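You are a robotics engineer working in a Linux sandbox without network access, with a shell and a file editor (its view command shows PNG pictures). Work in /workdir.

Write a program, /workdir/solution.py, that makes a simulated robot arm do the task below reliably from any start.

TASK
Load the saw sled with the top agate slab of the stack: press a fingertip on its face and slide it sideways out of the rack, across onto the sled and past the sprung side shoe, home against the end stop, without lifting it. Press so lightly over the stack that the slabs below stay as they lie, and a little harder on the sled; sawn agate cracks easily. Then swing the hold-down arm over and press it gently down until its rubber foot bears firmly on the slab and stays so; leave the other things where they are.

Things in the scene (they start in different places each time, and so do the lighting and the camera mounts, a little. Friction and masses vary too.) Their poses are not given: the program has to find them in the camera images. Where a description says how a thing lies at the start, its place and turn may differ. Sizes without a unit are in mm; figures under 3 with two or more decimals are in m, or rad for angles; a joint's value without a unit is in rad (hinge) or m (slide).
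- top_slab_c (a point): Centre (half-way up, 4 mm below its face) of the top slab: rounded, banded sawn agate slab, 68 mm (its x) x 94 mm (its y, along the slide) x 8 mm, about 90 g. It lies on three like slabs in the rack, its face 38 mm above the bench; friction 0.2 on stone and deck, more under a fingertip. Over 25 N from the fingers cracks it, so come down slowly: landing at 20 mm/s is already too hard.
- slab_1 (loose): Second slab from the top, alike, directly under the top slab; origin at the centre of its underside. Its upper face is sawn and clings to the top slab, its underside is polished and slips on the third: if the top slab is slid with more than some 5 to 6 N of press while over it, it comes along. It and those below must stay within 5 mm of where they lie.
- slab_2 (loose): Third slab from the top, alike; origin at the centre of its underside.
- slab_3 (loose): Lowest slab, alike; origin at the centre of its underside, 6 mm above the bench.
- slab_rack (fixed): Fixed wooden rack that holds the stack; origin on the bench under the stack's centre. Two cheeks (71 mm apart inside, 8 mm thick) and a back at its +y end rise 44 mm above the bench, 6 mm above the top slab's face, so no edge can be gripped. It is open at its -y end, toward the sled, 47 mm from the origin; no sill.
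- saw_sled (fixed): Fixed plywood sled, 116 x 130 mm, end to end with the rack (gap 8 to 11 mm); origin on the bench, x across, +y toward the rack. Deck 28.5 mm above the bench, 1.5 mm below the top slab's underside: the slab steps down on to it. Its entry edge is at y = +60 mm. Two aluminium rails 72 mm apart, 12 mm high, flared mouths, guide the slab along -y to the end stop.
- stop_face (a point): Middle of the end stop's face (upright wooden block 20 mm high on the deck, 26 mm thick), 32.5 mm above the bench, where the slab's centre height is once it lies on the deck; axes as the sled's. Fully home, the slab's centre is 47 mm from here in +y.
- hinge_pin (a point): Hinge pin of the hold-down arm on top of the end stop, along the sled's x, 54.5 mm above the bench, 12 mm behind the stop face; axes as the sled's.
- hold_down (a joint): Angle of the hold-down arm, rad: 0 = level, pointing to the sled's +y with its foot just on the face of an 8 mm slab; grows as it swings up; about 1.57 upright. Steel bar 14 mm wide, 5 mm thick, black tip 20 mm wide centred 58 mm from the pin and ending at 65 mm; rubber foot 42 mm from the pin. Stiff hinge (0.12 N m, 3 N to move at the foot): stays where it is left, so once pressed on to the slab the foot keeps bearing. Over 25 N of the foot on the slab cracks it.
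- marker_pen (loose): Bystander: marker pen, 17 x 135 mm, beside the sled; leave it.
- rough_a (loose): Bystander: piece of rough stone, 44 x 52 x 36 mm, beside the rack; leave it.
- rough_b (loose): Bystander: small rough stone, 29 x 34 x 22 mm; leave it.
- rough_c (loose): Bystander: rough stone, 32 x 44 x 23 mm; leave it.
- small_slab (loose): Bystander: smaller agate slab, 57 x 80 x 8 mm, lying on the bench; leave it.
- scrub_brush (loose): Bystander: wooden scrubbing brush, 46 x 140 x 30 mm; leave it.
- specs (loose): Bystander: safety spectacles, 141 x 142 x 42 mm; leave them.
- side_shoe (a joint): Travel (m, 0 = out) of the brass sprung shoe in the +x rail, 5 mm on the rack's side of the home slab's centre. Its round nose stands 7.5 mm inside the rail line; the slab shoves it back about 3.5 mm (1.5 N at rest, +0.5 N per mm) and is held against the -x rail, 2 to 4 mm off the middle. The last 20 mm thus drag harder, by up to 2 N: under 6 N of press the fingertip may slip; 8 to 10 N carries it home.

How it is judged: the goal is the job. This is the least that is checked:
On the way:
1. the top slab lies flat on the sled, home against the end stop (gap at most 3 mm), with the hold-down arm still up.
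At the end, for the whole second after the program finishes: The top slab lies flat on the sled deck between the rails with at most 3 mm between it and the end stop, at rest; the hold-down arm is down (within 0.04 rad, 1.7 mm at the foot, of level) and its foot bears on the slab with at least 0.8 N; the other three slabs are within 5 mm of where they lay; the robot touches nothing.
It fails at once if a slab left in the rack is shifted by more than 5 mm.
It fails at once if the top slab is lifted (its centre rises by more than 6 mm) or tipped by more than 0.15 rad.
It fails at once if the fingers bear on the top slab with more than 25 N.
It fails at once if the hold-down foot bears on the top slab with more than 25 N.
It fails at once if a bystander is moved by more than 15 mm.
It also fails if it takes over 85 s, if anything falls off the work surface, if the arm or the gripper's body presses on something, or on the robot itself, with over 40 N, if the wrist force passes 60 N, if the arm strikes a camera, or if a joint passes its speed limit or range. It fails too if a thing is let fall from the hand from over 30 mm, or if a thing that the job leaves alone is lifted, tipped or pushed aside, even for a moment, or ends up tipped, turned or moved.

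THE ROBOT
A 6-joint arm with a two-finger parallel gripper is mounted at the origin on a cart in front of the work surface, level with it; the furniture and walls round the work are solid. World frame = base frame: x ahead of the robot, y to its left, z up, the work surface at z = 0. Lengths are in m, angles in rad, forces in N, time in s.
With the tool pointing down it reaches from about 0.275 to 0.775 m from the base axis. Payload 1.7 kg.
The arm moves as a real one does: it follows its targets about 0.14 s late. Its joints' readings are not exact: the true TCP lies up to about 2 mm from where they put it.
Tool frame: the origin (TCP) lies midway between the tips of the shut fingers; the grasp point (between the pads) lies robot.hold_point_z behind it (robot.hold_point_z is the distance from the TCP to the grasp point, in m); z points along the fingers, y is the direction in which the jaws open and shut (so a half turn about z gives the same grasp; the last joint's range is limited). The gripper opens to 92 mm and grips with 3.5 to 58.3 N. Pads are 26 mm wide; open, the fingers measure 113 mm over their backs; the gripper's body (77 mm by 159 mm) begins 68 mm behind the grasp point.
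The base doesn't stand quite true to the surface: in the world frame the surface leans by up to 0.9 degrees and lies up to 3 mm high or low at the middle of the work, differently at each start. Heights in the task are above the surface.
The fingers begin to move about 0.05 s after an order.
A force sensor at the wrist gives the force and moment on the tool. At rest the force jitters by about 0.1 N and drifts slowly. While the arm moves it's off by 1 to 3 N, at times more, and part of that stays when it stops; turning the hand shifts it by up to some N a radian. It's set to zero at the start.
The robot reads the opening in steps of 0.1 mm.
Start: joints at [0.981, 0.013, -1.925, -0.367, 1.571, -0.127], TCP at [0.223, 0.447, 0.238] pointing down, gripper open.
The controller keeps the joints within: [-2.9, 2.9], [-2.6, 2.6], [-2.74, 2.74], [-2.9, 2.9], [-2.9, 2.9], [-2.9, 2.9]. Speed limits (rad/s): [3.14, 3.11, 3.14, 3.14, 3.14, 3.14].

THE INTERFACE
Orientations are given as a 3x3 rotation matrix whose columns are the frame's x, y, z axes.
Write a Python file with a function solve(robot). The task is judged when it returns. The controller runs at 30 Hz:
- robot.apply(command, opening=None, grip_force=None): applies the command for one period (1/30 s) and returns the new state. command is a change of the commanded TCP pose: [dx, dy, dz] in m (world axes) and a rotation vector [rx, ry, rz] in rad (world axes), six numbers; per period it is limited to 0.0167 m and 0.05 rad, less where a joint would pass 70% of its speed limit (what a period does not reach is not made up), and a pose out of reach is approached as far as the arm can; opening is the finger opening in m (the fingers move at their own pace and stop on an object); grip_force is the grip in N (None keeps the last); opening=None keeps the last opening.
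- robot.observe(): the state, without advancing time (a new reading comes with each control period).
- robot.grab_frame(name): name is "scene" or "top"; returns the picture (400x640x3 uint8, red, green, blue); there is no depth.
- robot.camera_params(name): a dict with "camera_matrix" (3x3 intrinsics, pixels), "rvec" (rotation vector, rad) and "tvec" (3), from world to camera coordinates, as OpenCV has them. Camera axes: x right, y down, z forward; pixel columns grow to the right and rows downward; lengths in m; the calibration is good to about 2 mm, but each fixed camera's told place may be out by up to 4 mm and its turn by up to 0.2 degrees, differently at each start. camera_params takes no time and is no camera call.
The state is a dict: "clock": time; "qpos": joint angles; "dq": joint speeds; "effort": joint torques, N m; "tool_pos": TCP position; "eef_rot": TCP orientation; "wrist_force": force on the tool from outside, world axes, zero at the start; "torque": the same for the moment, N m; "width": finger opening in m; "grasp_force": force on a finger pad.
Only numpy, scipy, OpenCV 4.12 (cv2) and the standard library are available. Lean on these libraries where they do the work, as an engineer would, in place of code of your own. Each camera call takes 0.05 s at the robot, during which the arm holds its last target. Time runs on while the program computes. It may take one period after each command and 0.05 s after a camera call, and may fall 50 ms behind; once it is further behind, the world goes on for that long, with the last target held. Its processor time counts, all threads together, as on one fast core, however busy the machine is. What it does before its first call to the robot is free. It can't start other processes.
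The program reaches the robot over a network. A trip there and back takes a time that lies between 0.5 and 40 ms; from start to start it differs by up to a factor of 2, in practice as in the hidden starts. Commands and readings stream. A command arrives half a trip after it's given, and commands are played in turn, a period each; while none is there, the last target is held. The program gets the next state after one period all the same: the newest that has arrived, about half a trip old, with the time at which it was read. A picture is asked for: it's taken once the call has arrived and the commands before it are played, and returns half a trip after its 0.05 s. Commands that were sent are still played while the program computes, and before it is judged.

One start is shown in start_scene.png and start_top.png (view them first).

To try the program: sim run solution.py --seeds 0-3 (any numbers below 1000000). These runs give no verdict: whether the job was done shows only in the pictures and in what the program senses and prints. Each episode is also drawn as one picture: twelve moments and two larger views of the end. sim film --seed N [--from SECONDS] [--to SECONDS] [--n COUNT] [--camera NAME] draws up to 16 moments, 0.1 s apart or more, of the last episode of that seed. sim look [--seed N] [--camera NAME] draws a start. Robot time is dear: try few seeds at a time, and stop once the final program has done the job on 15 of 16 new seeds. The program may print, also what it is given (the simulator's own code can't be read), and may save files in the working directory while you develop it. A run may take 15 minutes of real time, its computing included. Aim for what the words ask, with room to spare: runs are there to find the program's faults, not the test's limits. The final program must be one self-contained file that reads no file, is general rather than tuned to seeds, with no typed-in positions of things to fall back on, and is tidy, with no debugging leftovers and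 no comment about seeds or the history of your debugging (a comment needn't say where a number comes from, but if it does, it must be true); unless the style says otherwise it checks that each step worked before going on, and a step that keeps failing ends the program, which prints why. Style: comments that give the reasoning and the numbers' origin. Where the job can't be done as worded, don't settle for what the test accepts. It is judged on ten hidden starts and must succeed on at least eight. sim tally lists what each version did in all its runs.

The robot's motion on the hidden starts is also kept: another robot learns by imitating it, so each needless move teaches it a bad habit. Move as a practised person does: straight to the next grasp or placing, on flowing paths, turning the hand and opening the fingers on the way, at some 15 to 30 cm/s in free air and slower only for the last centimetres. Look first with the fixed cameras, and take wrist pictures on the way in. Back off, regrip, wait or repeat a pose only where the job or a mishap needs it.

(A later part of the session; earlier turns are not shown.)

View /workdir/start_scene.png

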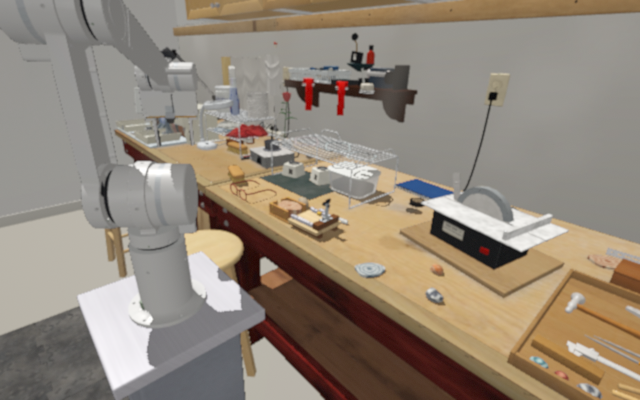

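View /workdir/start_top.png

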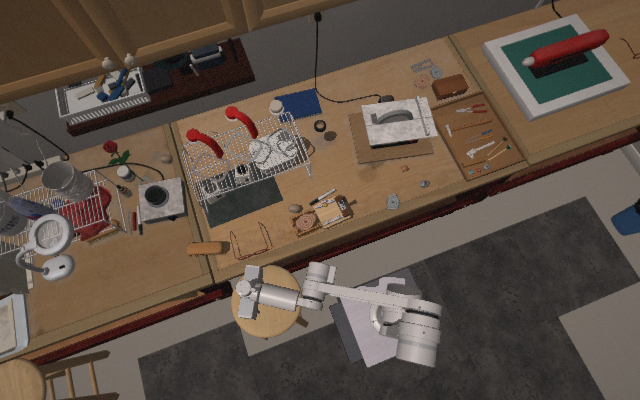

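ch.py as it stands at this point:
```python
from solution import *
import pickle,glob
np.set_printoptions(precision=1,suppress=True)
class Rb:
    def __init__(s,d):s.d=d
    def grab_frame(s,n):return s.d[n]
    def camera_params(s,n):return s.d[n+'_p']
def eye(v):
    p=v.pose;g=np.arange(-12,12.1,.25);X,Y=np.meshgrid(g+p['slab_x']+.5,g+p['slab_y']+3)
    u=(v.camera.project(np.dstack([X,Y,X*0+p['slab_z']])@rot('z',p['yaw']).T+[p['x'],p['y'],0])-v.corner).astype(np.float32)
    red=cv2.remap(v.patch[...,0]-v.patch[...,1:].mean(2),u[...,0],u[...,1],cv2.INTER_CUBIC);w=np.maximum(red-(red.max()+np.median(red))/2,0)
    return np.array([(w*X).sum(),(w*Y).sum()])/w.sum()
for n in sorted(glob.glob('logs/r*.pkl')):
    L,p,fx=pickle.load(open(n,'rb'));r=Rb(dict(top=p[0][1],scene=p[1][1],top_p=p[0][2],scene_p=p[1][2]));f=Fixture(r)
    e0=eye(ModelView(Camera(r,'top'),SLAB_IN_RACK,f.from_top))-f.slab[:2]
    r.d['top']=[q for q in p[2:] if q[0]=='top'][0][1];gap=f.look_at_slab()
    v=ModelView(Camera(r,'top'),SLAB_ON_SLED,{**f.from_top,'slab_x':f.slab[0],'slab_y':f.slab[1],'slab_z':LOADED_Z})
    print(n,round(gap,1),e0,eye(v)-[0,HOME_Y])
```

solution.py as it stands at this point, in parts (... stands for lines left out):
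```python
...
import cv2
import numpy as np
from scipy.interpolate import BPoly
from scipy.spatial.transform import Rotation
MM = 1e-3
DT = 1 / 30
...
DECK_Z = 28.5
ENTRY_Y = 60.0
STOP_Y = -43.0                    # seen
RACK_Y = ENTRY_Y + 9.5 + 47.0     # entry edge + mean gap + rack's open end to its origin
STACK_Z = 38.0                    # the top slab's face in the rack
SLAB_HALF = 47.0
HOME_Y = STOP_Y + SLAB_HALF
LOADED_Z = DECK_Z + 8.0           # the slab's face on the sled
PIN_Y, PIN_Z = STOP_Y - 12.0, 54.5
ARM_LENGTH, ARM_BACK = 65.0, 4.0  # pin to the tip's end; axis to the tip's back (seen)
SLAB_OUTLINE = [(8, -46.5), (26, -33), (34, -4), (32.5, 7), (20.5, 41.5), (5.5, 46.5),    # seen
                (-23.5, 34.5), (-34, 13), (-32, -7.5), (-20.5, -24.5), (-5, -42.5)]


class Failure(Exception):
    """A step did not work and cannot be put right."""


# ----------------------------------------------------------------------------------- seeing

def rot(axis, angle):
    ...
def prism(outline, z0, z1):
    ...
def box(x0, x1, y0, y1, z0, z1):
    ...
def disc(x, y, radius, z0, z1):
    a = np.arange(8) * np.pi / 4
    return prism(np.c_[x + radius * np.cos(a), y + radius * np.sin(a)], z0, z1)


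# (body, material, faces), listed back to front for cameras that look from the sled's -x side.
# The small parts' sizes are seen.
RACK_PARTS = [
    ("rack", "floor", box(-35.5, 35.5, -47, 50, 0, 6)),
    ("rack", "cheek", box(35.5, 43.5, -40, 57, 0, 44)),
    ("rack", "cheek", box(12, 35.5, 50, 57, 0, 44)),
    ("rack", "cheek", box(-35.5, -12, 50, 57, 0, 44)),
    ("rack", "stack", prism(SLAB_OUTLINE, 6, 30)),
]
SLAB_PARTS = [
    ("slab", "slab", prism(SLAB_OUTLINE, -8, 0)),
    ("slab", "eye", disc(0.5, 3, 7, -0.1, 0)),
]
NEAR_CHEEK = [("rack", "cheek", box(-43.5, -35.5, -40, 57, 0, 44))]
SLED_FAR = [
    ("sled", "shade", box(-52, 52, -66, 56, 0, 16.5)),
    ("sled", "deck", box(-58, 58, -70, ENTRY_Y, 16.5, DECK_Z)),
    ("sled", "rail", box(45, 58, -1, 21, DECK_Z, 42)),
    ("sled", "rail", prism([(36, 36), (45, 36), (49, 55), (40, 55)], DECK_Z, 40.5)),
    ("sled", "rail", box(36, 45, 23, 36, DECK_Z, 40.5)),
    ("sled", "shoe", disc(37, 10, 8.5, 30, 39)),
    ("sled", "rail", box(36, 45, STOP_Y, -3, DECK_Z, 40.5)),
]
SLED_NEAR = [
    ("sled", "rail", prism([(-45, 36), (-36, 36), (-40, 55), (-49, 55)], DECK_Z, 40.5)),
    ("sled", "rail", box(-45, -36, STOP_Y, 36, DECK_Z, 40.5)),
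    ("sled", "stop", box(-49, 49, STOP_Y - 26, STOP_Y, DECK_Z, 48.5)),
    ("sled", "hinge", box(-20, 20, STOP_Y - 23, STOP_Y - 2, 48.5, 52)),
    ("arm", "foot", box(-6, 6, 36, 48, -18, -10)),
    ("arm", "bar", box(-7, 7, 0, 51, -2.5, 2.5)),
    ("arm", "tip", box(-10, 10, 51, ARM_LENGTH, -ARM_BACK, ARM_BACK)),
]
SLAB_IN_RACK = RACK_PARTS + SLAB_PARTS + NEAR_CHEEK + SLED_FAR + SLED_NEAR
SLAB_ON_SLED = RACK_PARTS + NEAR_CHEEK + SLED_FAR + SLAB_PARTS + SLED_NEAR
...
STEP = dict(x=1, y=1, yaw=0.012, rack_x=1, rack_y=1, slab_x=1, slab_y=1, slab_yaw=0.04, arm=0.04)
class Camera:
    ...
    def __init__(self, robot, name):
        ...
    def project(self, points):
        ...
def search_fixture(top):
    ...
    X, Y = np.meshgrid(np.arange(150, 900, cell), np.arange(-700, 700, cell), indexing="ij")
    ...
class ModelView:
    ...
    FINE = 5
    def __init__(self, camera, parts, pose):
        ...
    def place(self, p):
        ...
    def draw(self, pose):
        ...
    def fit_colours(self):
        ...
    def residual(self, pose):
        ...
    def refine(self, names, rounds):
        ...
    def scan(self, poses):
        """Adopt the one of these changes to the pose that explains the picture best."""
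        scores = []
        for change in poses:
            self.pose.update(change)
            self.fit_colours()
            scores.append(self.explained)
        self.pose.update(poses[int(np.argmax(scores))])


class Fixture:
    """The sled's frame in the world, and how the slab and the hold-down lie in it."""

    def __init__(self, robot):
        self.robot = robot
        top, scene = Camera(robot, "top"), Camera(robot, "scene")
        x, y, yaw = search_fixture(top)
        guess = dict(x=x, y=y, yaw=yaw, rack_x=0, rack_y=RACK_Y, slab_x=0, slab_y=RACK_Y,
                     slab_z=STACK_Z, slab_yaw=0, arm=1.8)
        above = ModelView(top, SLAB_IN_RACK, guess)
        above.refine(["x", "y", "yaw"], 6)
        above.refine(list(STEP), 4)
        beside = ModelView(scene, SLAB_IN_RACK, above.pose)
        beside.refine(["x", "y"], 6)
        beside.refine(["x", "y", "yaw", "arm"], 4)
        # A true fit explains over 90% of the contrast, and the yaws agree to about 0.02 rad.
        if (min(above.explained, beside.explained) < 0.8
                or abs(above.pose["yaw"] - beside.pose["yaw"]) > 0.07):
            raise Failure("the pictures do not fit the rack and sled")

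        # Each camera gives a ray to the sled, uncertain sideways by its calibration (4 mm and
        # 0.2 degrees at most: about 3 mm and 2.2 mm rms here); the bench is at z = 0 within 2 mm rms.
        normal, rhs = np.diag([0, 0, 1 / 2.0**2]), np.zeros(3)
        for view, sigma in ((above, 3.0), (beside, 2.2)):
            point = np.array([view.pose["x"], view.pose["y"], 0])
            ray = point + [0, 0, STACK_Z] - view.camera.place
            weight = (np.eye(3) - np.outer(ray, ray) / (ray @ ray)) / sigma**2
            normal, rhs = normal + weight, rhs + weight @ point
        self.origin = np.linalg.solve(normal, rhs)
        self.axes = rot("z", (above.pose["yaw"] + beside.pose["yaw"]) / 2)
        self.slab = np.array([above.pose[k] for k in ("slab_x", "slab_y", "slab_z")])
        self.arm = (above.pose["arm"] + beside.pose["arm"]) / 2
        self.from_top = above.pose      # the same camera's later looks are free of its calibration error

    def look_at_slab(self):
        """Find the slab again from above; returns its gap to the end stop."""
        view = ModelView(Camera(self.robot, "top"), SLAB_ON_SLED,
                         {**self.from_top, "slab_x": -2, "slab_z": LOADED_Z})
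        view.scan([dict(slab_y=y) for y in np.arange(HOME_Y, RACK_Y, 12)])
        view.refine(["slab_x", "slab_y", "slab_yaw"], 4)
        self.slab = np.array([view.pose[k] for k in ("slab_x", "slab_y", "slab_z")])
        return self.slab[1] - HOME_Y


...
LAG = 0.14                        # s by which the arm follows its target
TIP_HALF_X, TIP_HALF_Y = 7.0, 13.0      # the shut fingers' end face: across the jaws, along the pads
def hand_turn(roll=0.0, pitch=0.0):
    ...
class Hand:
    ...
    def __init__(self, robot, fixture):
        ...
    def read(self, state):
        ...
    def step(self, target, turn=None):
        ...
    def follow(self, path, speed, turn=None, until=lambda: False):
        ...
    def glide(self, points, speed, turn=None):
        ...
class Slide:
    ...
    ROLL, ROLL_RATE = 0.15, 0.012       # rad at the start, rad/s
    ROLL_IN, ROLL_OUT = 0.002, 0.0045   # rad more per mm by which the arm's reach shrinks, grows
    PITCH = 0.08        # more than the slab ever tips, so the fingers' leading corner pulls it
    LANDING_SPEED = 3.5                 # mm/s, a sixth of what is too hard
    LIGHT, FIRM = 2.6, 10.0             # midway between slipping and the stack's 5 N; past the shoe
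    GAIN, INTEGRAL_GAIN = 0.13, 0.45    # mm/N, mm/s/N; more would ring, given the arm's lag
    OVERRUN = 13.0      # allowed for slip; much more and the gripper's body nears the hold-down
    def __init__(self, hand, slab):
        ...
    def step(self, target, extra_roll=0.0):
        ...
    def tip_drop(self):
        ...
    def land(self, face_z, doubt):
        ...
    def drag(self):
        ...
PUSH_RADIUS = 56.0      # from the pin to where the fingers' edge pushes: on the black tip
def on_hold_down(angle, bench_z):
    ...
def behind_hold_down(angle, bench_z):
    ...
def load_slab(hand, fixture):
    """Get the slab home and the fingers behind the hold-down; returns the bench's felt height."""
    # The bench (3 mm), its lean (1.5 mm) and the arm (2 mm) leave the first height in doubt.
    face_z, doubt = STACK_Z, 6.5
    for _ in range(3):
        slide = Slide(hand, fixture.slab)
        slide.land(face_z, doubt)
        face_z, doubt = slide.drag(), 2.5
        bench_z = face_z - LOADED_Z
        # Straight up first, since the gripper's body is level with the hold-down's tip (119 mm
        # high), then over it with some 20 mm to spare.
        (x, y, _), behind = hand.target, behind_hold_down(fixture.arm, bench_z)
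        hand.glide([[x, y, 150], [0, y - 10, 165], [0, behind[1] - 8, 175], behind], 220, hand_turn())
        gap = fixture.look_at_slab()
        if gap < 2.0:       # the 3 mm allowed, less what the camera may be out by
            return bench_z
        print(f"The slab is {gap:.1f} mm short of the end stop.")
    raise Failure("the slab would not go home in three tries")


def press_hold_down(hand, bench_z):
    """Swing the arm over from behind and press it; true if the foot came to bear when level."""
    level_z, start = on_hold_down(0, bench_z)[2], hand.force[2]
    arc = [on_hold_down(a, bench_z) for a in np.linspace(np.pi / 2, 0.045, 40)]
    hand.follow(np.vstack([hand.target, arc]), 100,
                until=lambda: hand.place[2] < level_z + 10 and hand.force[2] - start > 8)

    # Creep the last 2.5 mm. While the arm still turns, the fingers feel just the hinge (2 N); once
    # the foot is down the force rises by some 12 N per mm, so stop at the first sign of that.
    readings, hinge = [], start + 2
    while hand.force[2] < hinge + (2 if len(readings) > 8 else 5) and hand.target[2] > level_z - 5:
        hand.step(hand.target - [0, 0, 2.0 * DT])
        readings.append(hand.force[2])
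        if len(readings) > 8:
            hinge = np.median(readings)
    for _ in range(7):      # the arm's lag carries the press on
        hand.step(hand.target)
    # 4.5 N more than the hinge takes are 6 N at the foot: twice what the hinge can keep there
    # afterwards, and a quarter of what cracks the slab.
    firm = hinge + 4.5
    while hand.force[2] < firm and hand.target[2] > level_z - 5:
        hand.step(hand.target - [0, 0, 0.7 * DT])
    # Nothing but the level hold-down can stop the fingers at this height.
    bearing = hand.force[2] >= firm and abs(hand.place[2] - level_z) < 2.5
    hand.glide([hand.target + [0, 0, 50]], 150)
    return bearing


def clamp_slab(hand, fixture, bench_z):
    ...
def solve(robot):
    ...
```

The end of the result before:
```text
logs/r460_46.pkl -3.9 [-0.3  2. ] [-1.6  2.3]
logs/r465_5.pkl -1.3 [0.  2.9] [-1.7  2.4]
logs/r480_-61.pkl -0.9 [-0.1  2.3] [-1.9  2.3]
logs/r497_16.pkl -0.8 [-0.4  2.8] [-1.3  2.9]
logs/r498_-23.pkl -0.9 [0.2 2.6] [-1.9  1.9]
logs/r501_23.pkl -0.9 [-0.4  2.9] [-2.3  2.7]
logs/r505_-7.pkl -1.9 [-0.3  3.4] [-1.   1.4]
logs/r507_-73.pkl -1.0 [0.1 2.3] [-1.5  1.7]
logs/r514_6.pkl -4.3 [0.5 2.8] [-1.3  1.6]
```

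```bash
cd /workdir; python3 - <<'E'
s=open('solution.py').read()
def R(a,b):
    global s
    assert s.count(a)==1,(s.count(a),a); s=s.replace(a,b)
R('''(-5, -42.5)]
''','''(-5, -42.5)]
SLAB_EYE = np.array([0.0, 2.6])   # seen: the red spot in the middle of the slab's bands
''')
R("disc(0.5, 3, 7","disc(*SLAB_EYE, 7")
R('''        self.pose.update(poses[int(np.argmax(scores))])
''','''        self.pose.update(poses[int(np.argmax(scores))])

    def slab_by_eye(self):
        """The slab's (x, y) from its red eye, which stays true when glare blurs the outline."""
        p, grid = self.pose, np.arange(-13, 13.1, 0.5)
        x, y = np.meshgrid(grid + p["slab_x"], grid + p["slab_y"])
        face = np.dstack([x + SLAB_EYE[0], y + SLAB_EYE[1], np.full_like(x, p["slab_z"])])
        u = self.camera.project(face @ rot("z", p["yaw"]).T + [p["x"], p["y"], 0]) - self.corner
        red = cv2.remap(self.patch[..., 0].copy(), u.astype(np.float32), None, cv2.INTER_CUBIC)
        weight = np.maximum(red - (red.max() + np.median(red)) / 2, 1e-9)
        return np.average(x, weights=weight), np.average(y, weights=weight)
''')
R('''        view.refine(["slab_x", "slab_y", "slab_yaw"], 4)
        self.slab = np.array([view.pose[k] for k in ("slab_x", "slab_y", "slab_z")])
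''','''        view.refine(["slab_x", "slab_y"], 2)
        self.slab = np.array(view.slab_by_eye())
''')
R('''np.array([above.pose[k] for k in ("slab_x", "slab_y", "slab_z")])''','''np.array(above.slab_by_eye())''')
R("if gap < 2.0:       # the 3 mm allowed, less what the camera may be out by","if gap < 1.5:       # the 3 mm allowed, less what the camera may be out by")
R("0.045, 40)","0.035, 40)");R("Creep the last 2.5 mm","Creep the last 2 mm")
open('solution.py','w').write(s)
E
sed -i 's/^    e0=.*//; s/^    v=ModelView.*//; s/print(n,round(gap,1).*/print(n,round(gap,1),f.slab)/' ch.py; OMP_NUM_THREADS=1 python3 ch.py; cat solution.py
```

```text
logs/r460_46.pkl -0.3 [-1.6  3.7]
logs/r465_5.pkl -0.2 [-1.7  3.8]
logs/r480_-61.pkl -0.3 [-1.9  3.7]
logs/r497_16.pkl 0.3 [-1.3  4.3]
logs/r498_-23.pkl -0.8 [-1.9  3.2]
logs/r501_23.pkl 0.1 [-2.3  4.1]
logs/r505_-7.pkl -1.2 [-1.   2.8]
logs/r507_-73.pkl -1.0 [-1.5  3. ]
logs/r514_6.pkl -1.0 [-1.3  3. ]
"""Load the saw sled: slide the top agate slab out of its rack and home, then clamp it.

1. Fit a model of the rack and sled to the pictures of both fixed cameras.
2. Land the shut fingers on the slab and drag it to the end stop under force control.
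3. Hop over the hold-down, check from there that the slab is home, swing the arm over and press it.

Lengths are in mm and forces in N, in the sled's frame: x across, +y toward the rack, z up from
the bench.
"""
import cv2
import numpy as np
from scipy.interpolate import BPoly
from scipy.spatial.transform import Rotation

MM = 1e-3
DT = 1 / 30

# The fixture. Sizes are the task's, except those marked "seen": these were measured in pictures.
DECK_Z = 28.5
ENTRY_Y = 60.0
STOP_Y = -43.0                    # seen
RACK_Y = ENTRY_Y + 9.5 + 47.0     # entry edge + mean gap + rack's open end to its origin
STACK_Z = 38.0                    # the top slab's face in the rack
SLAB_HALF = 47.0
HOME_Y = STOP_Y + SLAB_HALF
LOADED_Z = DECK_Z + 8.0           # the slab's face on the sled
PIN_Y, PIN_Z = STOP_Y - 12.0, 54.5
ARM_LENGTH, ARM_BACK = 65.0, 4.0  # pin to the tip's end; axis to the tip's back (seen)
SLAB_OUTLINE = [(8, -46.5), (26, -33), (34, -4), (32.5, 7), (20.5, 41.5), (5.5, 46.5),    # seen
                (-23.5, 34.5), (-34, 13), (-32, -7.5), (-20.5, -24.5), (-5, -42.5)]
SLAB_EYE = np.array([0.0, 2.6])   # seen: the red spot in the middle of the slab's bands


class Failure(Exception):
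    """A step did not work and cannot be put right."""


# ----------------------------------------------------------------------------------- seeing


def rot(axis, angle):
    return cv2.Rodrigues(np.eye(3)["xyz".index(axis)] * angle)[0]


def prism(outline, z0, z1):
    """Faces (top, bottom, sides) of a convex counter-clockwise outline, wound to face outward."""
    low = np.c_[outline, np.full(len(outline), z0)].astype(float)
    high = low + [0, 0, z1 - z0]
    return [high, low[::-1]] + [np.array([low[i - 1], low[i], high[i], high[i - 1]])
                                for i in range(len(low))]


def box(x0, x1, y0, y1, z0, z1):
    return prism([(x0, y0), (x1, y0), (x1, y1), (x0, y1)], z0, z1)


def disc(x, y, radius, z0, z1):
    a = np.arange(8) * np.pi / 4
    return prism(np.c_[x + radius * np.cos(a), y + radius * np.sin(a)], z0, z1)


# (body, material, faces), listed back to front for cameras that look from the sled's -x side.
# The small parts' sizes are seen.
RACK_PARTS = [
    ("rack", "floor", box(-35.5, 35.5, -47, 50, 0, 6)),
    ("rack", "cheek", box(35.5, 43.5, -40, 57, 0, 44)),
    ("rack", "cheek", box(12, 35.5, 50, 57, 0, 44)),
    ("rack", "cheek", box(-35.5, -12, 50, 57, 0, 44)),
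    ("rack", "stack", prism(SLAB_OUTLINE, 6, 30)),
]
SLAB_PARTS = [
    ("slab", "slab", prism(SLAB_OUTLINE, -8, 0)),
    ("slab", "eye", disc(*SLAB_EYE, 7, -0.1, 0)),
]
NEAR_CHEEK = [("rack", "cheek", box(-43.5, -35.5, -40, 57, 0, 44))]
SLED_FAR = [
    ("sled", "shade", box(-52, 52, -66, 56, 0, 16.5)),
    ("sled", "deck", box(-58, 58, -70, ENTRY_Y, 16.5, DECK_Z)),
    ("sled", "rail", box(45, 58, -1, 21, DECK_Z, 42)),
    ("sled", "rail", prism([(36, 36), (45, 36), (49, 55), (40, 55)], DECK_Z, 40.5)),
    ("sled", "rail", box(36, 45, 23, 36, DECK_Z, 40.5)),
    ("sled", "shoe", disc(37, 10, 8.5, 30, 39)),
    ("sled", "rail", box(36, 45, STOP_Y, -3, DECK_Z, 40.5)),
]
SLED_NEAR = [
    ("sled", "rail", prism([(-45, 36), (-36, 36), (-40, 55), (-49, 55)], DECK_Z, 40.5)),
    ("sled", "rail", box(-45, -36, STOP_Y, 36, DECK_Z, 40.5)),
    ("sled", "stop", box(-49, 49, STOP_Y - 26, STOP_Y, DECK_Z, 48.5)),
    ("sled", "hinge", box(-20, 20, STOP_Y - 23, STOP_Y - 2, 48.5, 52)),
    ("arm", "foot", box(-6, 6, 36, 48, -18, -10)),
    ("arm", "bar", box(-7, 7, 0, 51, -2.5, 2.5)),
    ("arm", "tip", box(-10, 10, 51, ARM_LENGTH, -ARM_BACK, ARM_BACK)),
]
SLAB_IN_RACK = RACK_PARTS + SLAB_PARTS + NEAR_CHEEK + SLED_FAR + SLED_NEAR
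SLAB_ON_SLED = RACK_PARTS + NEAR_CHEEK + SLED_FAR + SLAB_PARTS + SLED_NEAR

# Finite-difference step of each model parameter (mm or rad): about a third of a pixel.
STEP = dict(x=1, y=1, yaw=0.012, rack_x=1, rack_y=1, slab_x=1, slab_y=1, slab_yaw=0.04, arm=0.04)


class Camera:
    """One picture with its calibration; lengths in mm."""

    def __init__(self, robot, name):
        self.image, params = robot.grab_frame(name), robot.camera_params(name)
        self.softness = {"top": 0.7, "scene": 1.0}[name]     # blur in pixels that suits its pictures
        self.K = np.array(params["camera_matrix"], float)
        self.R = cv2.Rodrigues(np.array(params["rvec"], float))[0]
        self.place = -self.R.T @ np.ravel(params["tvec"]) / MM

    def project(self, points):
        u = (points - self.place) @ (self.K @ self.R).T
        return u[..., :2] / u[..., 2:]


def search_fixture(top):
    """Rough sled pose (x, y, yaw), from a plan view of all that the arm can reach."""
    cell = 7.0
    X, Y = np.meshgrid(np.arange(150, 900, cell), np.arange(-700, 700, cell), indexing="ij")
    u = top.project(np.dstack([X, Y, np.full_like(X, 35.0)])).astype(np.float32)
    plan = cv2.remap(cv2.GaussianBlur(top.image, (0, 0), 0.7), u[..., 0], u[..., 1],
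                     cv2.INTER_LINEAR, borderMode=cv2.BORDER_REPLICATE).astype(np.float32) + 8
    # Logs of red over green and of green over blue: shadows leave them as they are, and a change
    # in the light's colour only adds a constant.
    plan = np.log(plan[..., :2] / plan[..., 1:])

    half, middle_y = 19, 50.0
    gx, gy = np.meshgrid(*[np.arange(-half, half + 1) * cell] * 2, indexing="ij")
    hits = []
    for yaw in np.arange(-np.pi / 2, np.pi / 2, 0.1):
        c, s = np.cos(yaw), np.sin(yaw)
        x, y = c * gx + s * gy, c * gy - s * gx + middle_y
        pattern = np.zeros(x.shape + (2,), np.float32)       # relative to the bench's wood
        for x0, x1, y0, y1, tint in [(0, 58, -70, 60, (-0.15, 0.05)),     # yellow deck
                                     (36, 46, -42, 56, (-0.25, -0.3)),    # grey rails
                                     (0, 50, -68, -42, (0.2, 0.0)),       # red-brown stop
                                     (0, 20, -64, -44, (-0.25, -0.3)),    # steel hinge
                                     (0, 44, 70, 174, (0.15, 0.12))]:     # orange rack
            pattern[(abs(x) >= x0) & (abs(x) < x1) & (y > y0) & (y < y1)] = tint
        pattern[np.hypot(x / 34, (y - RACK_Y) / SLAB_HALF) < 1] = (0.07, -0.13)       # pink slab
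        match = cv2.matchTemplate(plan, cv2.GaussianBlur(pattern, (0, 0), 0.6), cv2.TM_CCOEFF_NORMED)
        _, score, _, (j, i) = cv2.minMaxLoc(match)
        hits.append((score, X[i + half, 0] + middle_y * s, Y[0, j + half] - middle_y * c, yaw))
    score, x, y, yaw = max(hits)
    if score < 0.42:        # the fixture scores 0.6 or so, the clutter about 0.35
        raise Failure("the rack and sled were not found in the top picture")
    return x, y, yaw


class ModelView:
    """Fits the fixture's model to one picture by drawing it and comparing the pixels.

    A pixel spans 3 to 4 mm, so the model is drawn finer and averaged down. Each face's colour is
    fitted to the picture, and brightness is divided out, so lighting and shadows matter little.
    """
    FINE = 5

    def __init__(self, camera, parts, pose):
        self.camera, self.pose, self.softness = camera, dict(pose), camera.softness
        faces = [(body, (material, i if len(solid) == 6 else min(i, 2)), face)
                 for body, material, solid in parts for i, face in enumerate(solid)]
        keys = sorted({key for _, key, _ in faces})
        self.n_colours = len(keys) + 1                       # colour 0 is the bench
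        self.colour_of = [keys.index(key) + 1 for _, key, _ in faces]
        self.body_of = np.array([body for body, _, face in faces for _ in face])
        self.vertices = np.vstack([face for _, _, face in faces])
        self.first = np.cumsum([0] + [len(face) for _, _, face in faces])
        u = camera.project(self.place(self.pose))
        self.corner = np.maximum(u.min(0).astype(int) - 6, 0)
        (x0, y0), (x1, y1) = self.corner, u.max(0).astype(int) + 8
        patch = camera.image[y0:y1, x0:x1].astype(np.float32) + 1
        tint = 128 + 200 * (patch / patch.mean(2, keepdims=True) - 1)
        self.patch = cv2.GaussianBlur(np.clip(tint, 0, 255), (0, 0), 0.6)

    def place(self, p):
        v = self.vertices.copy()
        for body, turn, shift in [
                ("rack", np.eye(3), (p["rack_x"], p["rack_y"], 0)),
                ("slab", rot("z", p["slab_yaw"]), (p["slab_x"], p["slab_y"], p["slab_z"])),
                ("arm", rot("x", p["arm"]), (0, PIN_Y, PIN_Z))]:
            mine = self.body_of == body
            v[mine] = v[mine] @ turn.T + shift
        return v @ rot("z", p["yaw"]).T + [p["x"], p["y"], 0]

    def draw(self, pose):
        """Finely drawn map of the colour index of the visible faces."""
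        v = self.place(pose)
        a, b, c = (v[self.first[:-1] + k] for k in range(3))
        facing = np.sum(np.cross(b - a, c - b) * (self.camera.place - a), axis=1) > 0
        u = (self.camera.project(v) - self.corner + 0.5) * self.FINE - 0.5
        u = np.round(u * 16).astype(np.int32)
        canvas = np.zeros(np.multiply(self.patch.shape[:2], self.FINE), np.uint8)
        for k in np.flatnonzero(facing):
            cv2.fillConvexPoly(canvas, u[self.first[k]:self.first[k + 1]], self.colour_of[k], shift=4)
        return canvas

    def fit_colours(self):
        """Least-squares face colours, with the bystanders' pixels weighted down as outliers."""
        h, w, _ = self.patch.shape
        n, fine = self.n_colours, self.FINE
        pixel = (np.arange(h * fine) // fine)[:, None] * w + np.arange(w * fine) // fine
        cover = np.bincount((pixel * n + self.draw(self.pose)).ravel(), minlength=h * w * n)
        cover = cv2.GaussianBlur(cover.reshape(h, w, n).astype(np.float32) / fine**2, (0, 0), self.softness)
        self.used = cv2.dilate(np.uint8(cover[..., 0] < 0.7), np.ones((3, 3))) > 0
        cover, seen = cover[self.used], self.patch[self.used]
        mean, weight = seen.mean(0), np.ones((len(seen), 1), np.float32)
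        for _ in range(3):
            colours = mean + np.linalg.solve((cover * weight).T @ cover + 0.05 * np.eye(n),
                                             (cover * weight).T @ (seen - mean))
            error = np.sum((cover @ colours - seen)**2, axis=1, keepdims=True)
            weight = 1 / (1 + error / 25**2)
        self.weight = np.sqrt(weight)
        self.palette = np.zeros((256, 1, 3), np.uint8)
        self.palette[:n, 0] = np.clip(colours + 0.5, 0, 255)
        self.explained = 1 - np.sum(weight * error) / np.sum(weight * (seen - mean)**2)

    def residual(self, pose):
        image = cv2.applyColorMap(self.draw(pose), self.palette)
        image = cv2.resize(image, self.patch.shape[1::-1], interpolation=cv2.INTER_AREA)
        image = cv2.GaussianBlur(image.astype(np.float32), (0, 0), self.softness)
        return ((image - self.patch)[self.used] * self.weight).ravel()

    def refine(self, names, rounds):
        """Gauss-Newton on the named parameters, alternating with the colours."""
        for _ in range(rounds):
            self.fit_colours()
            p = self.pose
            J = np.array([self.residual({**p, k: p[k] + STEP[k]}) - self.residual({**p, k: p[k] - STEP[k]})
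                          for k in names]) / 2
            change = np.linalg.solve(J @ J.T + 30 * np.eye(len(names)), -J @ self.residual(p))
            for k, d in zip(names, change):
                p[k] += 1.3 * d * STEP[k]        # overstep: the colours soak up part of each error

    def scan(self, poses):
        """Adopt the one of these changes to the pose that explains the picture best."""
        scores = []
        for change in poses:
            self.pose.update(change)
            self.fit_colours()
            scores.append(self.explained)
        self.pose.update(poses[int(np.argmax(scores))])

    def slab_by_eye(self):
        """The slab's (x, y) from its red eye, which stays true when glare blurs the outline."""
        p, grid = self.pose, np.arange(-13, 13.1, 0.5)
        x, y = np.meshgrid(grid + p["slab_x"], grid + p["slab_y"])
        face = np.dstack([x + SLAB_EYE[0], y + SLAB_EYE[1], np.full_like(x, p["slab_z"])])
        u = self.camera.project(face @ rot("z", p["yaw"]).T + [p["x"], p["y"], 0]) - self.corner
        red = cv2.remap(self.patch[..., 0].copy(), u.astype(np.float32), None, cv2.INTER_CUBIC)
        weight = np.maximum(red - (red.max() + np.median(red)) / 2, 1e-9)
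        return np.average(x, weights=weight), np.average(y, weights=weight)


class Fixture:
    """The sled's frame in the world, and how the slab and the hold-down lie in it."""

    def __init__(self, robot):
        self.robot = robot
        top, scene = Camera(robot, "top"), Camera(robot, "scene")
        x, y, yaw = search_fixture(top)
        guess = dict(x=x, y=y, yaw=yaw, rack_x=0, rack_y=RACK_Y, slab_x=0, slab_y=RACK_Y,
                     slab_z=STACK_Z, slab_yaw=0, arm=1.8)
        above = ModelView(top, SLAB_IN_RACK, guess)
        above.refine(["x", "y", "yaw"], 6)
        above.refine(list(STEP), 4)
        beside = ModelView(scene, SLAB_IN_RACK, above.pose)
        beside.refine(["x", "y"], 6)
        beside.refine(["x", "y", "yaw", "arm"], 4)
        # A true fit explains over 90% of the contrast, and the yaws agree to about 0.02 rad.
        if (min(above.explained, beside.explained) < 0.8
                or abs(above.pose["yaw"] - beside.pose["yaw"]) > 0.07):
            raise Failure("the pictures do not fit the rack and sled")

        # Each camera gives a ray to the sled, uncertain sideways by its calibration (4 mm and
        # 0.2 degrees at most: about 3 mm and 2.2 mm rms here); the bench is at z = 0 within 2 mm rms.
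        normal, rhs = np.diag([0, 0, 1 / 2.0**2]), np.zeros(3)
        for view, sigma in ((above, 3.0), (beside, 2.2)):
            point = np.array([view.pose["x"], view.pose["y"], 0])
            ray = point + [0, 0, STACK_Z] - view.camera.place
            weight = (np.eye(3) - np.outer(ray, ray) / (ray @ ray)) / sigma**2
            normal, rhs = normal + weight, rhs + weight @ point
        self.origin = np.linalg.solve(normal, rhs)
        self.axes = rot("z", (above.pose["yaw"] + beside.pose["yaw"]) / 2)
        self.slab = np.array(above.slab_by_eye())
        self.arm = (above.pose["arm"] + beside.pose["arm"]) / 2
        self.from_top = above.pose      # the same camera's later looks are free of its calibration error

    def look_at_slab(self):
        """Find the slab again from above; returns its gap to the end stop."""
        view = ModelView(Camera(self.robot, "top"), SLAB_ON_SLED,
                         {**self.from_top, "slab_x": -2, "slab_z": LOADED_Z})
        view.scan([dict(slab_y=y) for y in np.arange(HOME_Y, RACK_Y, 12)])
        view.refine(["slab_x", "slab_y"], 2)
        self.slab = np.array(view.slab_by_eye())
        return self.slab[1] - HOME_Y


# ----------------------------------------------------------------------------------- moving

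LAG = 0.14                        # s by which the arm follows its target
TIP_HALF_X, TIP_HALF_Y = 7.0, 13.0      # the shut fingers' end face: across the jaws, along the pads


def hand_turn(roll=0.0, pitch=0.0):
    """Fingers down with the jaws across the sled, so that the gripper's narrow side faces the
    hold-down. Roll points the fingers toward +x, pitch toward +y."""
    return rot("y", -roll) @ rot("x", pitch) @ np.array([[0, 1, 0], [1, 0, 0], [0, 0, -1.0]])


class Hand:
    """The shut gripper, commanded and read in the sled's frame."""

    def __init__(self, robot, fixture):
        self.robot, self.origin, self.axes = robot, fixture.origin, fixture.axes
        state = robot.observe()
        self.read(state)
        self.target, self.turn = self.place.copy(), self.axes.T @ state["eef_rot"]

    def read(self, state):
        self.place = self.axes.T @ (state["tool_pos"] / MM - self.origin)
        self.force = self.axes.T @ state["wrist_force"]
        self.torque = self.axes.T @ state["torque"]

    def step(self, target, turn=None):
        turn = self.turn if turn is None else turn
        shift = self.axes @ (target - self.target) * MM
        spin = self.axes @ Rotation.from_matrix(turn @ self.turn.T).as_rotvec()
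        self.target, self.turn = np.array(target, float), turn
        self.read(self.robot.apply(np.r_[shift, spin], opening=0.0, grip_force=30))

    def follow(self, path, speed, turn=None, until=lambda: False):
        """Go along a polyline, easing in and out with this peak speed, and turn on the way."""
        length = np.r_[0, np.cumsum(np.linalg.norm(np.diff(path, axis=0), axis=1))]
        first = self.turn
        spin = Rotation.from_matrix((first if turn is None else turn) @ first.T).as_rotvec()
        n = int(max(np.pi / 2 * length[-1] / speed, 0.5) / DT)
        for s in (1 - np.cos(np.pi * np.arange(1, n + 1) / n)) / 2:
            self.step([np.interp(s * length[-1], length, c) for c in path.T],
                      Rotation.from_rotvec(s * spin).as_matrix() @ first)
            if until():
                return

    def glide(self, points, speed, turn=None):
        """One flowing move: the Bezier curve from here with these control points."""
        curve = BPoly(np.vstack([self.target, *points])[:, None], [0, 1])
        self.follow(curve(np.linspace(0, 1, 100)), speed, turn)


class Slide:
    """One drag of the slab toward the end stop.

    The joints have dry friction worth 6 to 15 N at the fingertip, so one that stops or reverses
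    makes the press jump by more than the stack allows. The hand therefore leans a little and keeps
    rolling slowly about the fingertip: shoulder, elbow and wrist then all keep turning one way,
    and the press can be held within about 1 N.
    """
    ROLL, ROLL_RATE = 0.15, 0.012       # rad at the start, rad/s
    ROLL_IN, ROLL_OUT = 0.002, 0.0045   # rad more per mm by which the arm's reach shrinks, grows
    PITCH = 0.08        # more than the slab ever tips, so the fingers' leading corner pulls it
    LANDING_SPEED = 3.5                 # mm/s, a sixth of what is too hard
    LIGHT, FIRM = 2.6, 10.0             # midway between slipping and the stack's 5 N; past the shoe
    GAIN, INTEGRAL_GAIN = 0.13, 0.45    # mm/N, mm/s/N; more would ring, given the arm's lag
    OVERRUN = 13.0      # allowed for slip; much more and the gripper's body nears the hold-down

    def __init__(self, hand, slab):
        self.hand, self.slab, self.roll = hand, slab, self.ROLL

    def step(self, target, extra_roll=0.0):
        self.roll += self.ROLL_RATE * DT + extra_roll
        self.hand.step(target, hand_turn(self.roll, self.PITCH))

    def tip_drop(self):
        """How far the leaning fingers' lowest corner is below the TCP."""
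        return TIP_HALF_X * np.sin(self.roll) + TIP_HALF_Y * np.sin(self.PITCH)

    def land(self, face_z, doubt):
        """Come down on the slab's middle, whose height is face_z give or take doubt."""
        hand = self.hand
        hover = np.array([self.slab[0] + 4, self.slab[1], face_z + self.tip_drop() + doubt + 2])
        via = [hover + [0, 0, 130], hover + [0, 0, 40], hover]
        if hand.target[2] < 150:        # from behind the hold-down: rise over it first
            via.insert(0, [*hand.target[:2], 190])
        hand.glide(via, 300, hand_turn(self.roll, self.PITCH))
        readings = []
        while hand.target[2] > face_z - doubt - 2:
            self.step(hand.target - [0, 0, self.LANDING_SPEED * DT])
            readings.append(np.r_[hand.force, hand.torque[0]])
            if len(readings) > 12:      # the sensor's zero is what it read just before the touch
                self.zero = np.mean(readings[-24:-4], axis=0)
                if hand.force[2] - self.zero[2] > 1.2:
                    return
        raise Failure("the fingertip found no slab where the cameras saw one")

    def drag(self):
        """Slide until the stop is felt or the way is used up; returns the height of the face."""
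        hand = self.hand
        x, y, level = hand.target + [0, 0, LAG * self.LANDING_SPEED]
        offset = self.slab[1] - y       # the slab's centre from the TCP, if nothing slips
        force, speed = hand.force - self.zero[:3], 0.0
        level -= self.GAIN * (force[2] - self.LIGHT)
        height, least_drag, blocked = hand.place[2], np.inf, 0
        for _ in range(int(20 / DT)):
            slab_y = y + offset
            force += 0.8 * (hand.force - self.zero[:3] - force)
            # The shoe starts to drag some 25 mm from home. By then only the slab's tail is on the
            # stack and the fingers press near its nose, so the stack bears about a third of it.
            press = np.interp(slab_y - HOME_Y, [17, 31], [self.FIRM, self.LIGHT])
            error = np.clip(force[2] - press, -3.5, 6)
            # The fingers' own height tells how the face leans, and dips as the slab steps down.
            level += self.INTEGRAL_GAIN * error * DT + 0.7 * (hand.place[2] - height)
            height = hand.place[2]
            # Give way sideways, so that the rails and the shoe steer the slab.
            x += 1.5 * (force[0] - np.clip(force[0], -0.5, 0.5)) * DT
            # Advance only while the press neither lets the fingers slip nor drags the next slab.
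            cruise = np.interp(slab_y - HOME_Y, [20, 40], [11, 18])
            gate = np.interp(force[2] / press, [0.2, 0.5, 1.4, 1.75], [0, 1, 1, 0])
            speed = min(speed + 35 * DT, cruise * gate)
            y -= speed * DT
            reach = hand.target[:2] + (hand.axes.T @ hand.origin)[:2]
            outward = -speed * DT * reach[1] / np.linalg.norm(reach)
            self.step([x, y, level + self.GAIN * error],
                      max(self.ROLL_OUT * outward, -self.ROLL_IN * outward))

            # Past the shoe the drag falls to a quarter of the press; at the stop it jumps to a
            # half, where the fingers slip. The wrist's moment (lever 0.18 m) shows this best.
            if slab_y < HOME_Y + 3 and force[2] > press / 2:
                drag = (hand.torque[0] - self.zero[3]) / 0.18 / force[2]
                least_drag = min(least_drag, drag)
                blocked = blocked + 1 if drag > least_drag + 0.13 else 0
            if blocked >= 4 or slab_y < HOME_Y - self.OVERRUN:
                break
        return hand.place[2] - self.tip_drop()


PUSH_RADIUS = 56.0      # from the pin to where the fingers' edge pushes: on the black tip


def on_hold_down(angle, bench_z):
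    """TCP that puts the fingers' +y edge on the back of the hold-down's tip at this angle."""
    return rot("x", angle) @ [0, PUSH_RADIUS, ARM_BACK] + [0, PIN_Y - TIP_HALF_Y, PIN_Z + bench_z]


def behind_hold_down(angle, bench_z):
    """TCP 10 mm behind the raised hold-down. Its angle is seen only roughly, so allow for it
    leaning back to at least 1.95 rad."""
    lean = ARM_LENGTH * np.cos(max(angle, 1.95))
    return on_hold_down(np.pi / 2, bench_z) + [0, lean - 10, 0]


def load_slab(hand, fixture):
    """Get the slab home and the fingers behind the hold-down; returns the bench's felt height."""
    # The bench (3 mm), its lean (1.5 mm) and the arm (2 mm) leave the first height in doubt.
    face_z, doubt = STACK_Z, 6.5
    for _ in range(3):
        slide = Slide(hand, fixture.slab)
        slide.land(face_z, doubt)
        face_z, doubt = slide.drag(), 2.5
        bench_z = face_z - LOADED_Z
        # Straight up first, since the gripper's body is level with the hold-down's tip (119 mm
        # high), then over it with some 20 mm to spare.
        (x, y, _), behind = hand.target, behind_hold_down(fixture.arm, bench_z)
        hand.glide([[x, y, 150], [0, y - 10, 165], [0, behind[1] - 8, 175], behind], 220, hand_turn())
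        gap = fixture.look_at_slab()
        if gap < 1.5:       # the 3 mm allowed, less what the camera may be out by
            return bench_z
        print(f"The slab is {gap:.1f} mm short of the end stop.")
    raise Failure("the slab would not go home in three tries")


def press_hold_down(hand, bench_z):
    """Swing the arm over from behind and press it; true if the foot came to bear when level."""
    level_z, start = on_hold_down(0, bench_z)[2], hand.force[2]
    arc = [on_hold_down(a, bench_z) for a in np.linspace(np.pi / 2, 0.035, 40)]
    hand.follow(np.vstack([hand.target, arc]), 100,
                until=lambda: hand.place[2] < level_z + 10 and hand.force[2] - start > 8)

    # Creep the last 2 mm. While the arm still turns, the fingers feel just the hinge (2 N); once
    # the foot is down the force rises by some 12 N per mm, so stop at the first sign of that.
    readings, hinge = [], start + 2
    while hand.force[2] < hinge + (2 if len(readings) > 8 else 5) and hand.target[2] > level_z - 5:
        hand.step(hand.target - [0, 0, 2.0 * DT])
        readings.append(hand.force[2])
        if len(readings) > 8:
            hinge = np.median(readings)
    for _ in range(7):      # the arm's lag carries the press on
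        hand.step(hand.target)
    # 4.5 N more than the hinge takes are 6 N at the foot: twice what the hinge can keep there
    # afterwards, and a quarter of what cracks the slab.
    firm = hinge + 4.5
    while hand.force[2] < firm and hand.target[2] > level_z - 5:
        hand.step(hand.target - [0, 0, 0.7 * DT])
    # Nothing but the level hold-down can stop the fingers at this height.
    bearing = hand.force[2] >= firm and abs(hand.place[2] - level_z) < 2.5
    hand.glide([hand.target + [0, 0, 50]], 150)
    return bearing


def clamp_slab(hand, fixture, bench_z):
    for attempt in range(2):
        if attempt:
            behind = behind_hold_down(fixture.arm, bench_z)
            hand.glide([[*hand.target[:2], 180], [*behind[:2], 180], behind], 200)
        if press_hold_down(hand, bench_z):
            return
        print("The hold-down did not come to bear on the slab.")
    raise Failure("the hold-down would not go down in two tries")


def solve(robot):
    try:
        fixture = Fixture(robot)
        hand = Hand(robot, fixture)
        bench_z = load_slab(hand, fixture)
        clamp_slab(hand, fixture, bench_z)
        print("The slab is home and clamped.")
    except Failure as why:
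        print(f"Stopped: {why}.")
```

```bash
cd /workdir; python3 - <<'E'
s=open('solution.py').read()
def R(a,b):
    global s
    assert s.count(a)==1,(s.count(a),a); s=s.replace(a,b)
def cut(a,b,new):
    global s
    i=s.index(a);j=s.index(b,i);s=s[:i]+new+s[j:]
R("self.slab = np.array(above.slab_by_eye())","self.slab = self.stack = above.slab_by_eye()")
R("return np.average(x, weights=weight), np.average(y, weights=weight)","return np.array([np.average(x, weights=weight), np.average(y, weights=weight)])")
cut("    def look_at_slab","\n\n# ------",'''    def look_again(self):
        """Find the slab again from above. Returns its gap to the end stop, and how far the next
        slab lies from where the top one started (they are stacked to within a mm or two)."""
        top = Camera(self.robot, "top")
        view = ModelView(top, SLAB_ON_SLED, {**self.from_top, "slab_x": -2, "slab_z": LOADED_Z})
        view.scan([dict(slab_y=y) for y in np.arange(HOME_Y, RACK_Y, 12)])
        view.refine(["slab_x", "slab_y"], 2)
        self.slab = view.slab_by_eye()
        below = ModelView(top, SLAB_IN_RACK, {**self.from_top, "slab_z": STACK_Z - 8})
        return self.slab[1] - HOME_Y, np.linalg.norm(below.slab_by_eye() - self.stack)
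''')
cut("        gap = fixture.look_at_slab()","    raise Failure(\"the slab would",'''        gap, shift = fixture.look_again()
        print(f"Slab {gap:.1f} mm from the end stop; the next slab {shift:.1f} mm from the stack's place.")
        if gap < 1.5:       # the 3 mm allowed, less what the camera may be out by
            return bench_z
''')
R("within about 1 N.","within about 1.5 N.")
R('''By then only the slab's tail is on the
            # stack and the fingers press near its nose, so the stack bears about a third of it.''','''By then only the slab's tail is on the
            # stack and the fingers press ahead of its centre, so the stack bears under half of it.''')
R('''        x, y, level = hand.target + [0, 0, LAG * self.LANDING_SPEED]
        offset = self.slab[1] - y       # the slab's centre from the TCP, if nothing slips
''','''        # The target ran on into the slab for as long as the arm lags: take that back. The TCP's y
        # is also the slab's, as long as nothing slips.
        x, y, level = hand.target + [0, 0, LAG * self.LANDING_SPEED]
''')
R("            slab_y = y + offset\n","")
R("np.interp(slab_y - HOME_Y, [17","np.interp(y - HOME_Y, [17");R("np.interp(slab_y - HOME_Y, [20","np.interp(y - HOME_Y, [20")
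R("if slab_y < HOME_Y + 3","if y < HOME_Y + 3");R("or slab_y < HOME_Y - self","or y < HOME_Y - self")
R("        hover = np.array([self.slab[0] + 4,","        # Rolled, the fingers touch with their -x edge, so the TCP goes a little to +x.\n        hover = np.array([self.slab[0] + 4,")
R("    LIGHT, FIRM = 2.6, 10.0             # midway between slipping and the stack's 5 N; past the shoe\n","    LIGHT = 2.6                         # midway between slipping and the 5 N that the stack allows\n    FIRM = 10.0                         # carries the slab past the shoe\n")
R("then over it with some 20 mm to spare.","then over it with over 10 mm to spare.".replace("with over","with at least"))
R("            reach = hand.target[:2]","            # A change of reach works against the roll at one joint, so roll that much more.\n            reach = hand.target[:2]")
R("""    # Nothing but the level hold-down can stop the fingers at this height.
""","""    print(f"Hold-down pressed with {hand.force[2] - hinge:.1f} N more than its hinge takes, "
          f"{hand.place[2] - level_z:+.1f} mm from level.")
    # Nothing but the level hold-down can stop the fingers at this height.
""")
R('''            return
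        print("The hold-down did not come to bear on the slab.")
''','''            return
''')
open('solution.py','w').write(s)
E
sed -i 's/gap=f.look_at_slab()/gap,sh=f.look_again()/; s/round(gap,1),f.slab/round(gap,1),round(sh,1)/' ch.py; OMP_NUM_THREADS=1 python3 ch.py
python3 -c "
from solution import *
b=behind_hold_down(1.8,0)
for y,bz in((-2,0),(-10,-6),(-2,6)):
  b=behind_hold_down(1.8,bz);P=BPoly(np.array([[0,y,39+bz],[0,y,150],[0,y-10,165],[0,b[1]-8,175],b])[:,None],[0,1])(np.linspace(0,1,300))
  for a in(1.55,1.75,1.95):
    T=np.array([rot('x',a)@[0,65,h]+[0,PIN_Y,PIN_Z+bz] for h in(-4,4)])
    print(y,bz,a,min(np.hypot(np.maximum(abs(P[:,1]-t[1])-13,0),np.maximum(P[:,2]-t[2],0)).min() for t in T).round(1))
"; python3 -m pyflakes solution.py 2>/dev/null; awk 'length>110' solution.py
```

```text
logs/r460_46.pkl -0.3 1.4
logs/r465_5.pkl -0.2 0.9
logs/r480_-61.pkl -0.3 1.8
logs/r497_16.pkl 0.3 0.8
logs/r498_-23.pkl -0.8 1.9
logs/r501_23.pkl 0.1 2.3
logs/r505_-7.pkl -1.2 2.1
logs/r507_-73.pkl -1.0 2.2
logs/r514_6.pkl -1.0 1.8
-2 0 1.55 24.4
-2 0 1.75 22.5
-2 0 1.95 10.3
-10 -6 1.55 19.5
-10 -6 1.75 22.5
-10 -6 1.95 10.3
-2 6 1.55 21.6
-2 6 1.75 22.5
-2 6 1.95 10.3
```

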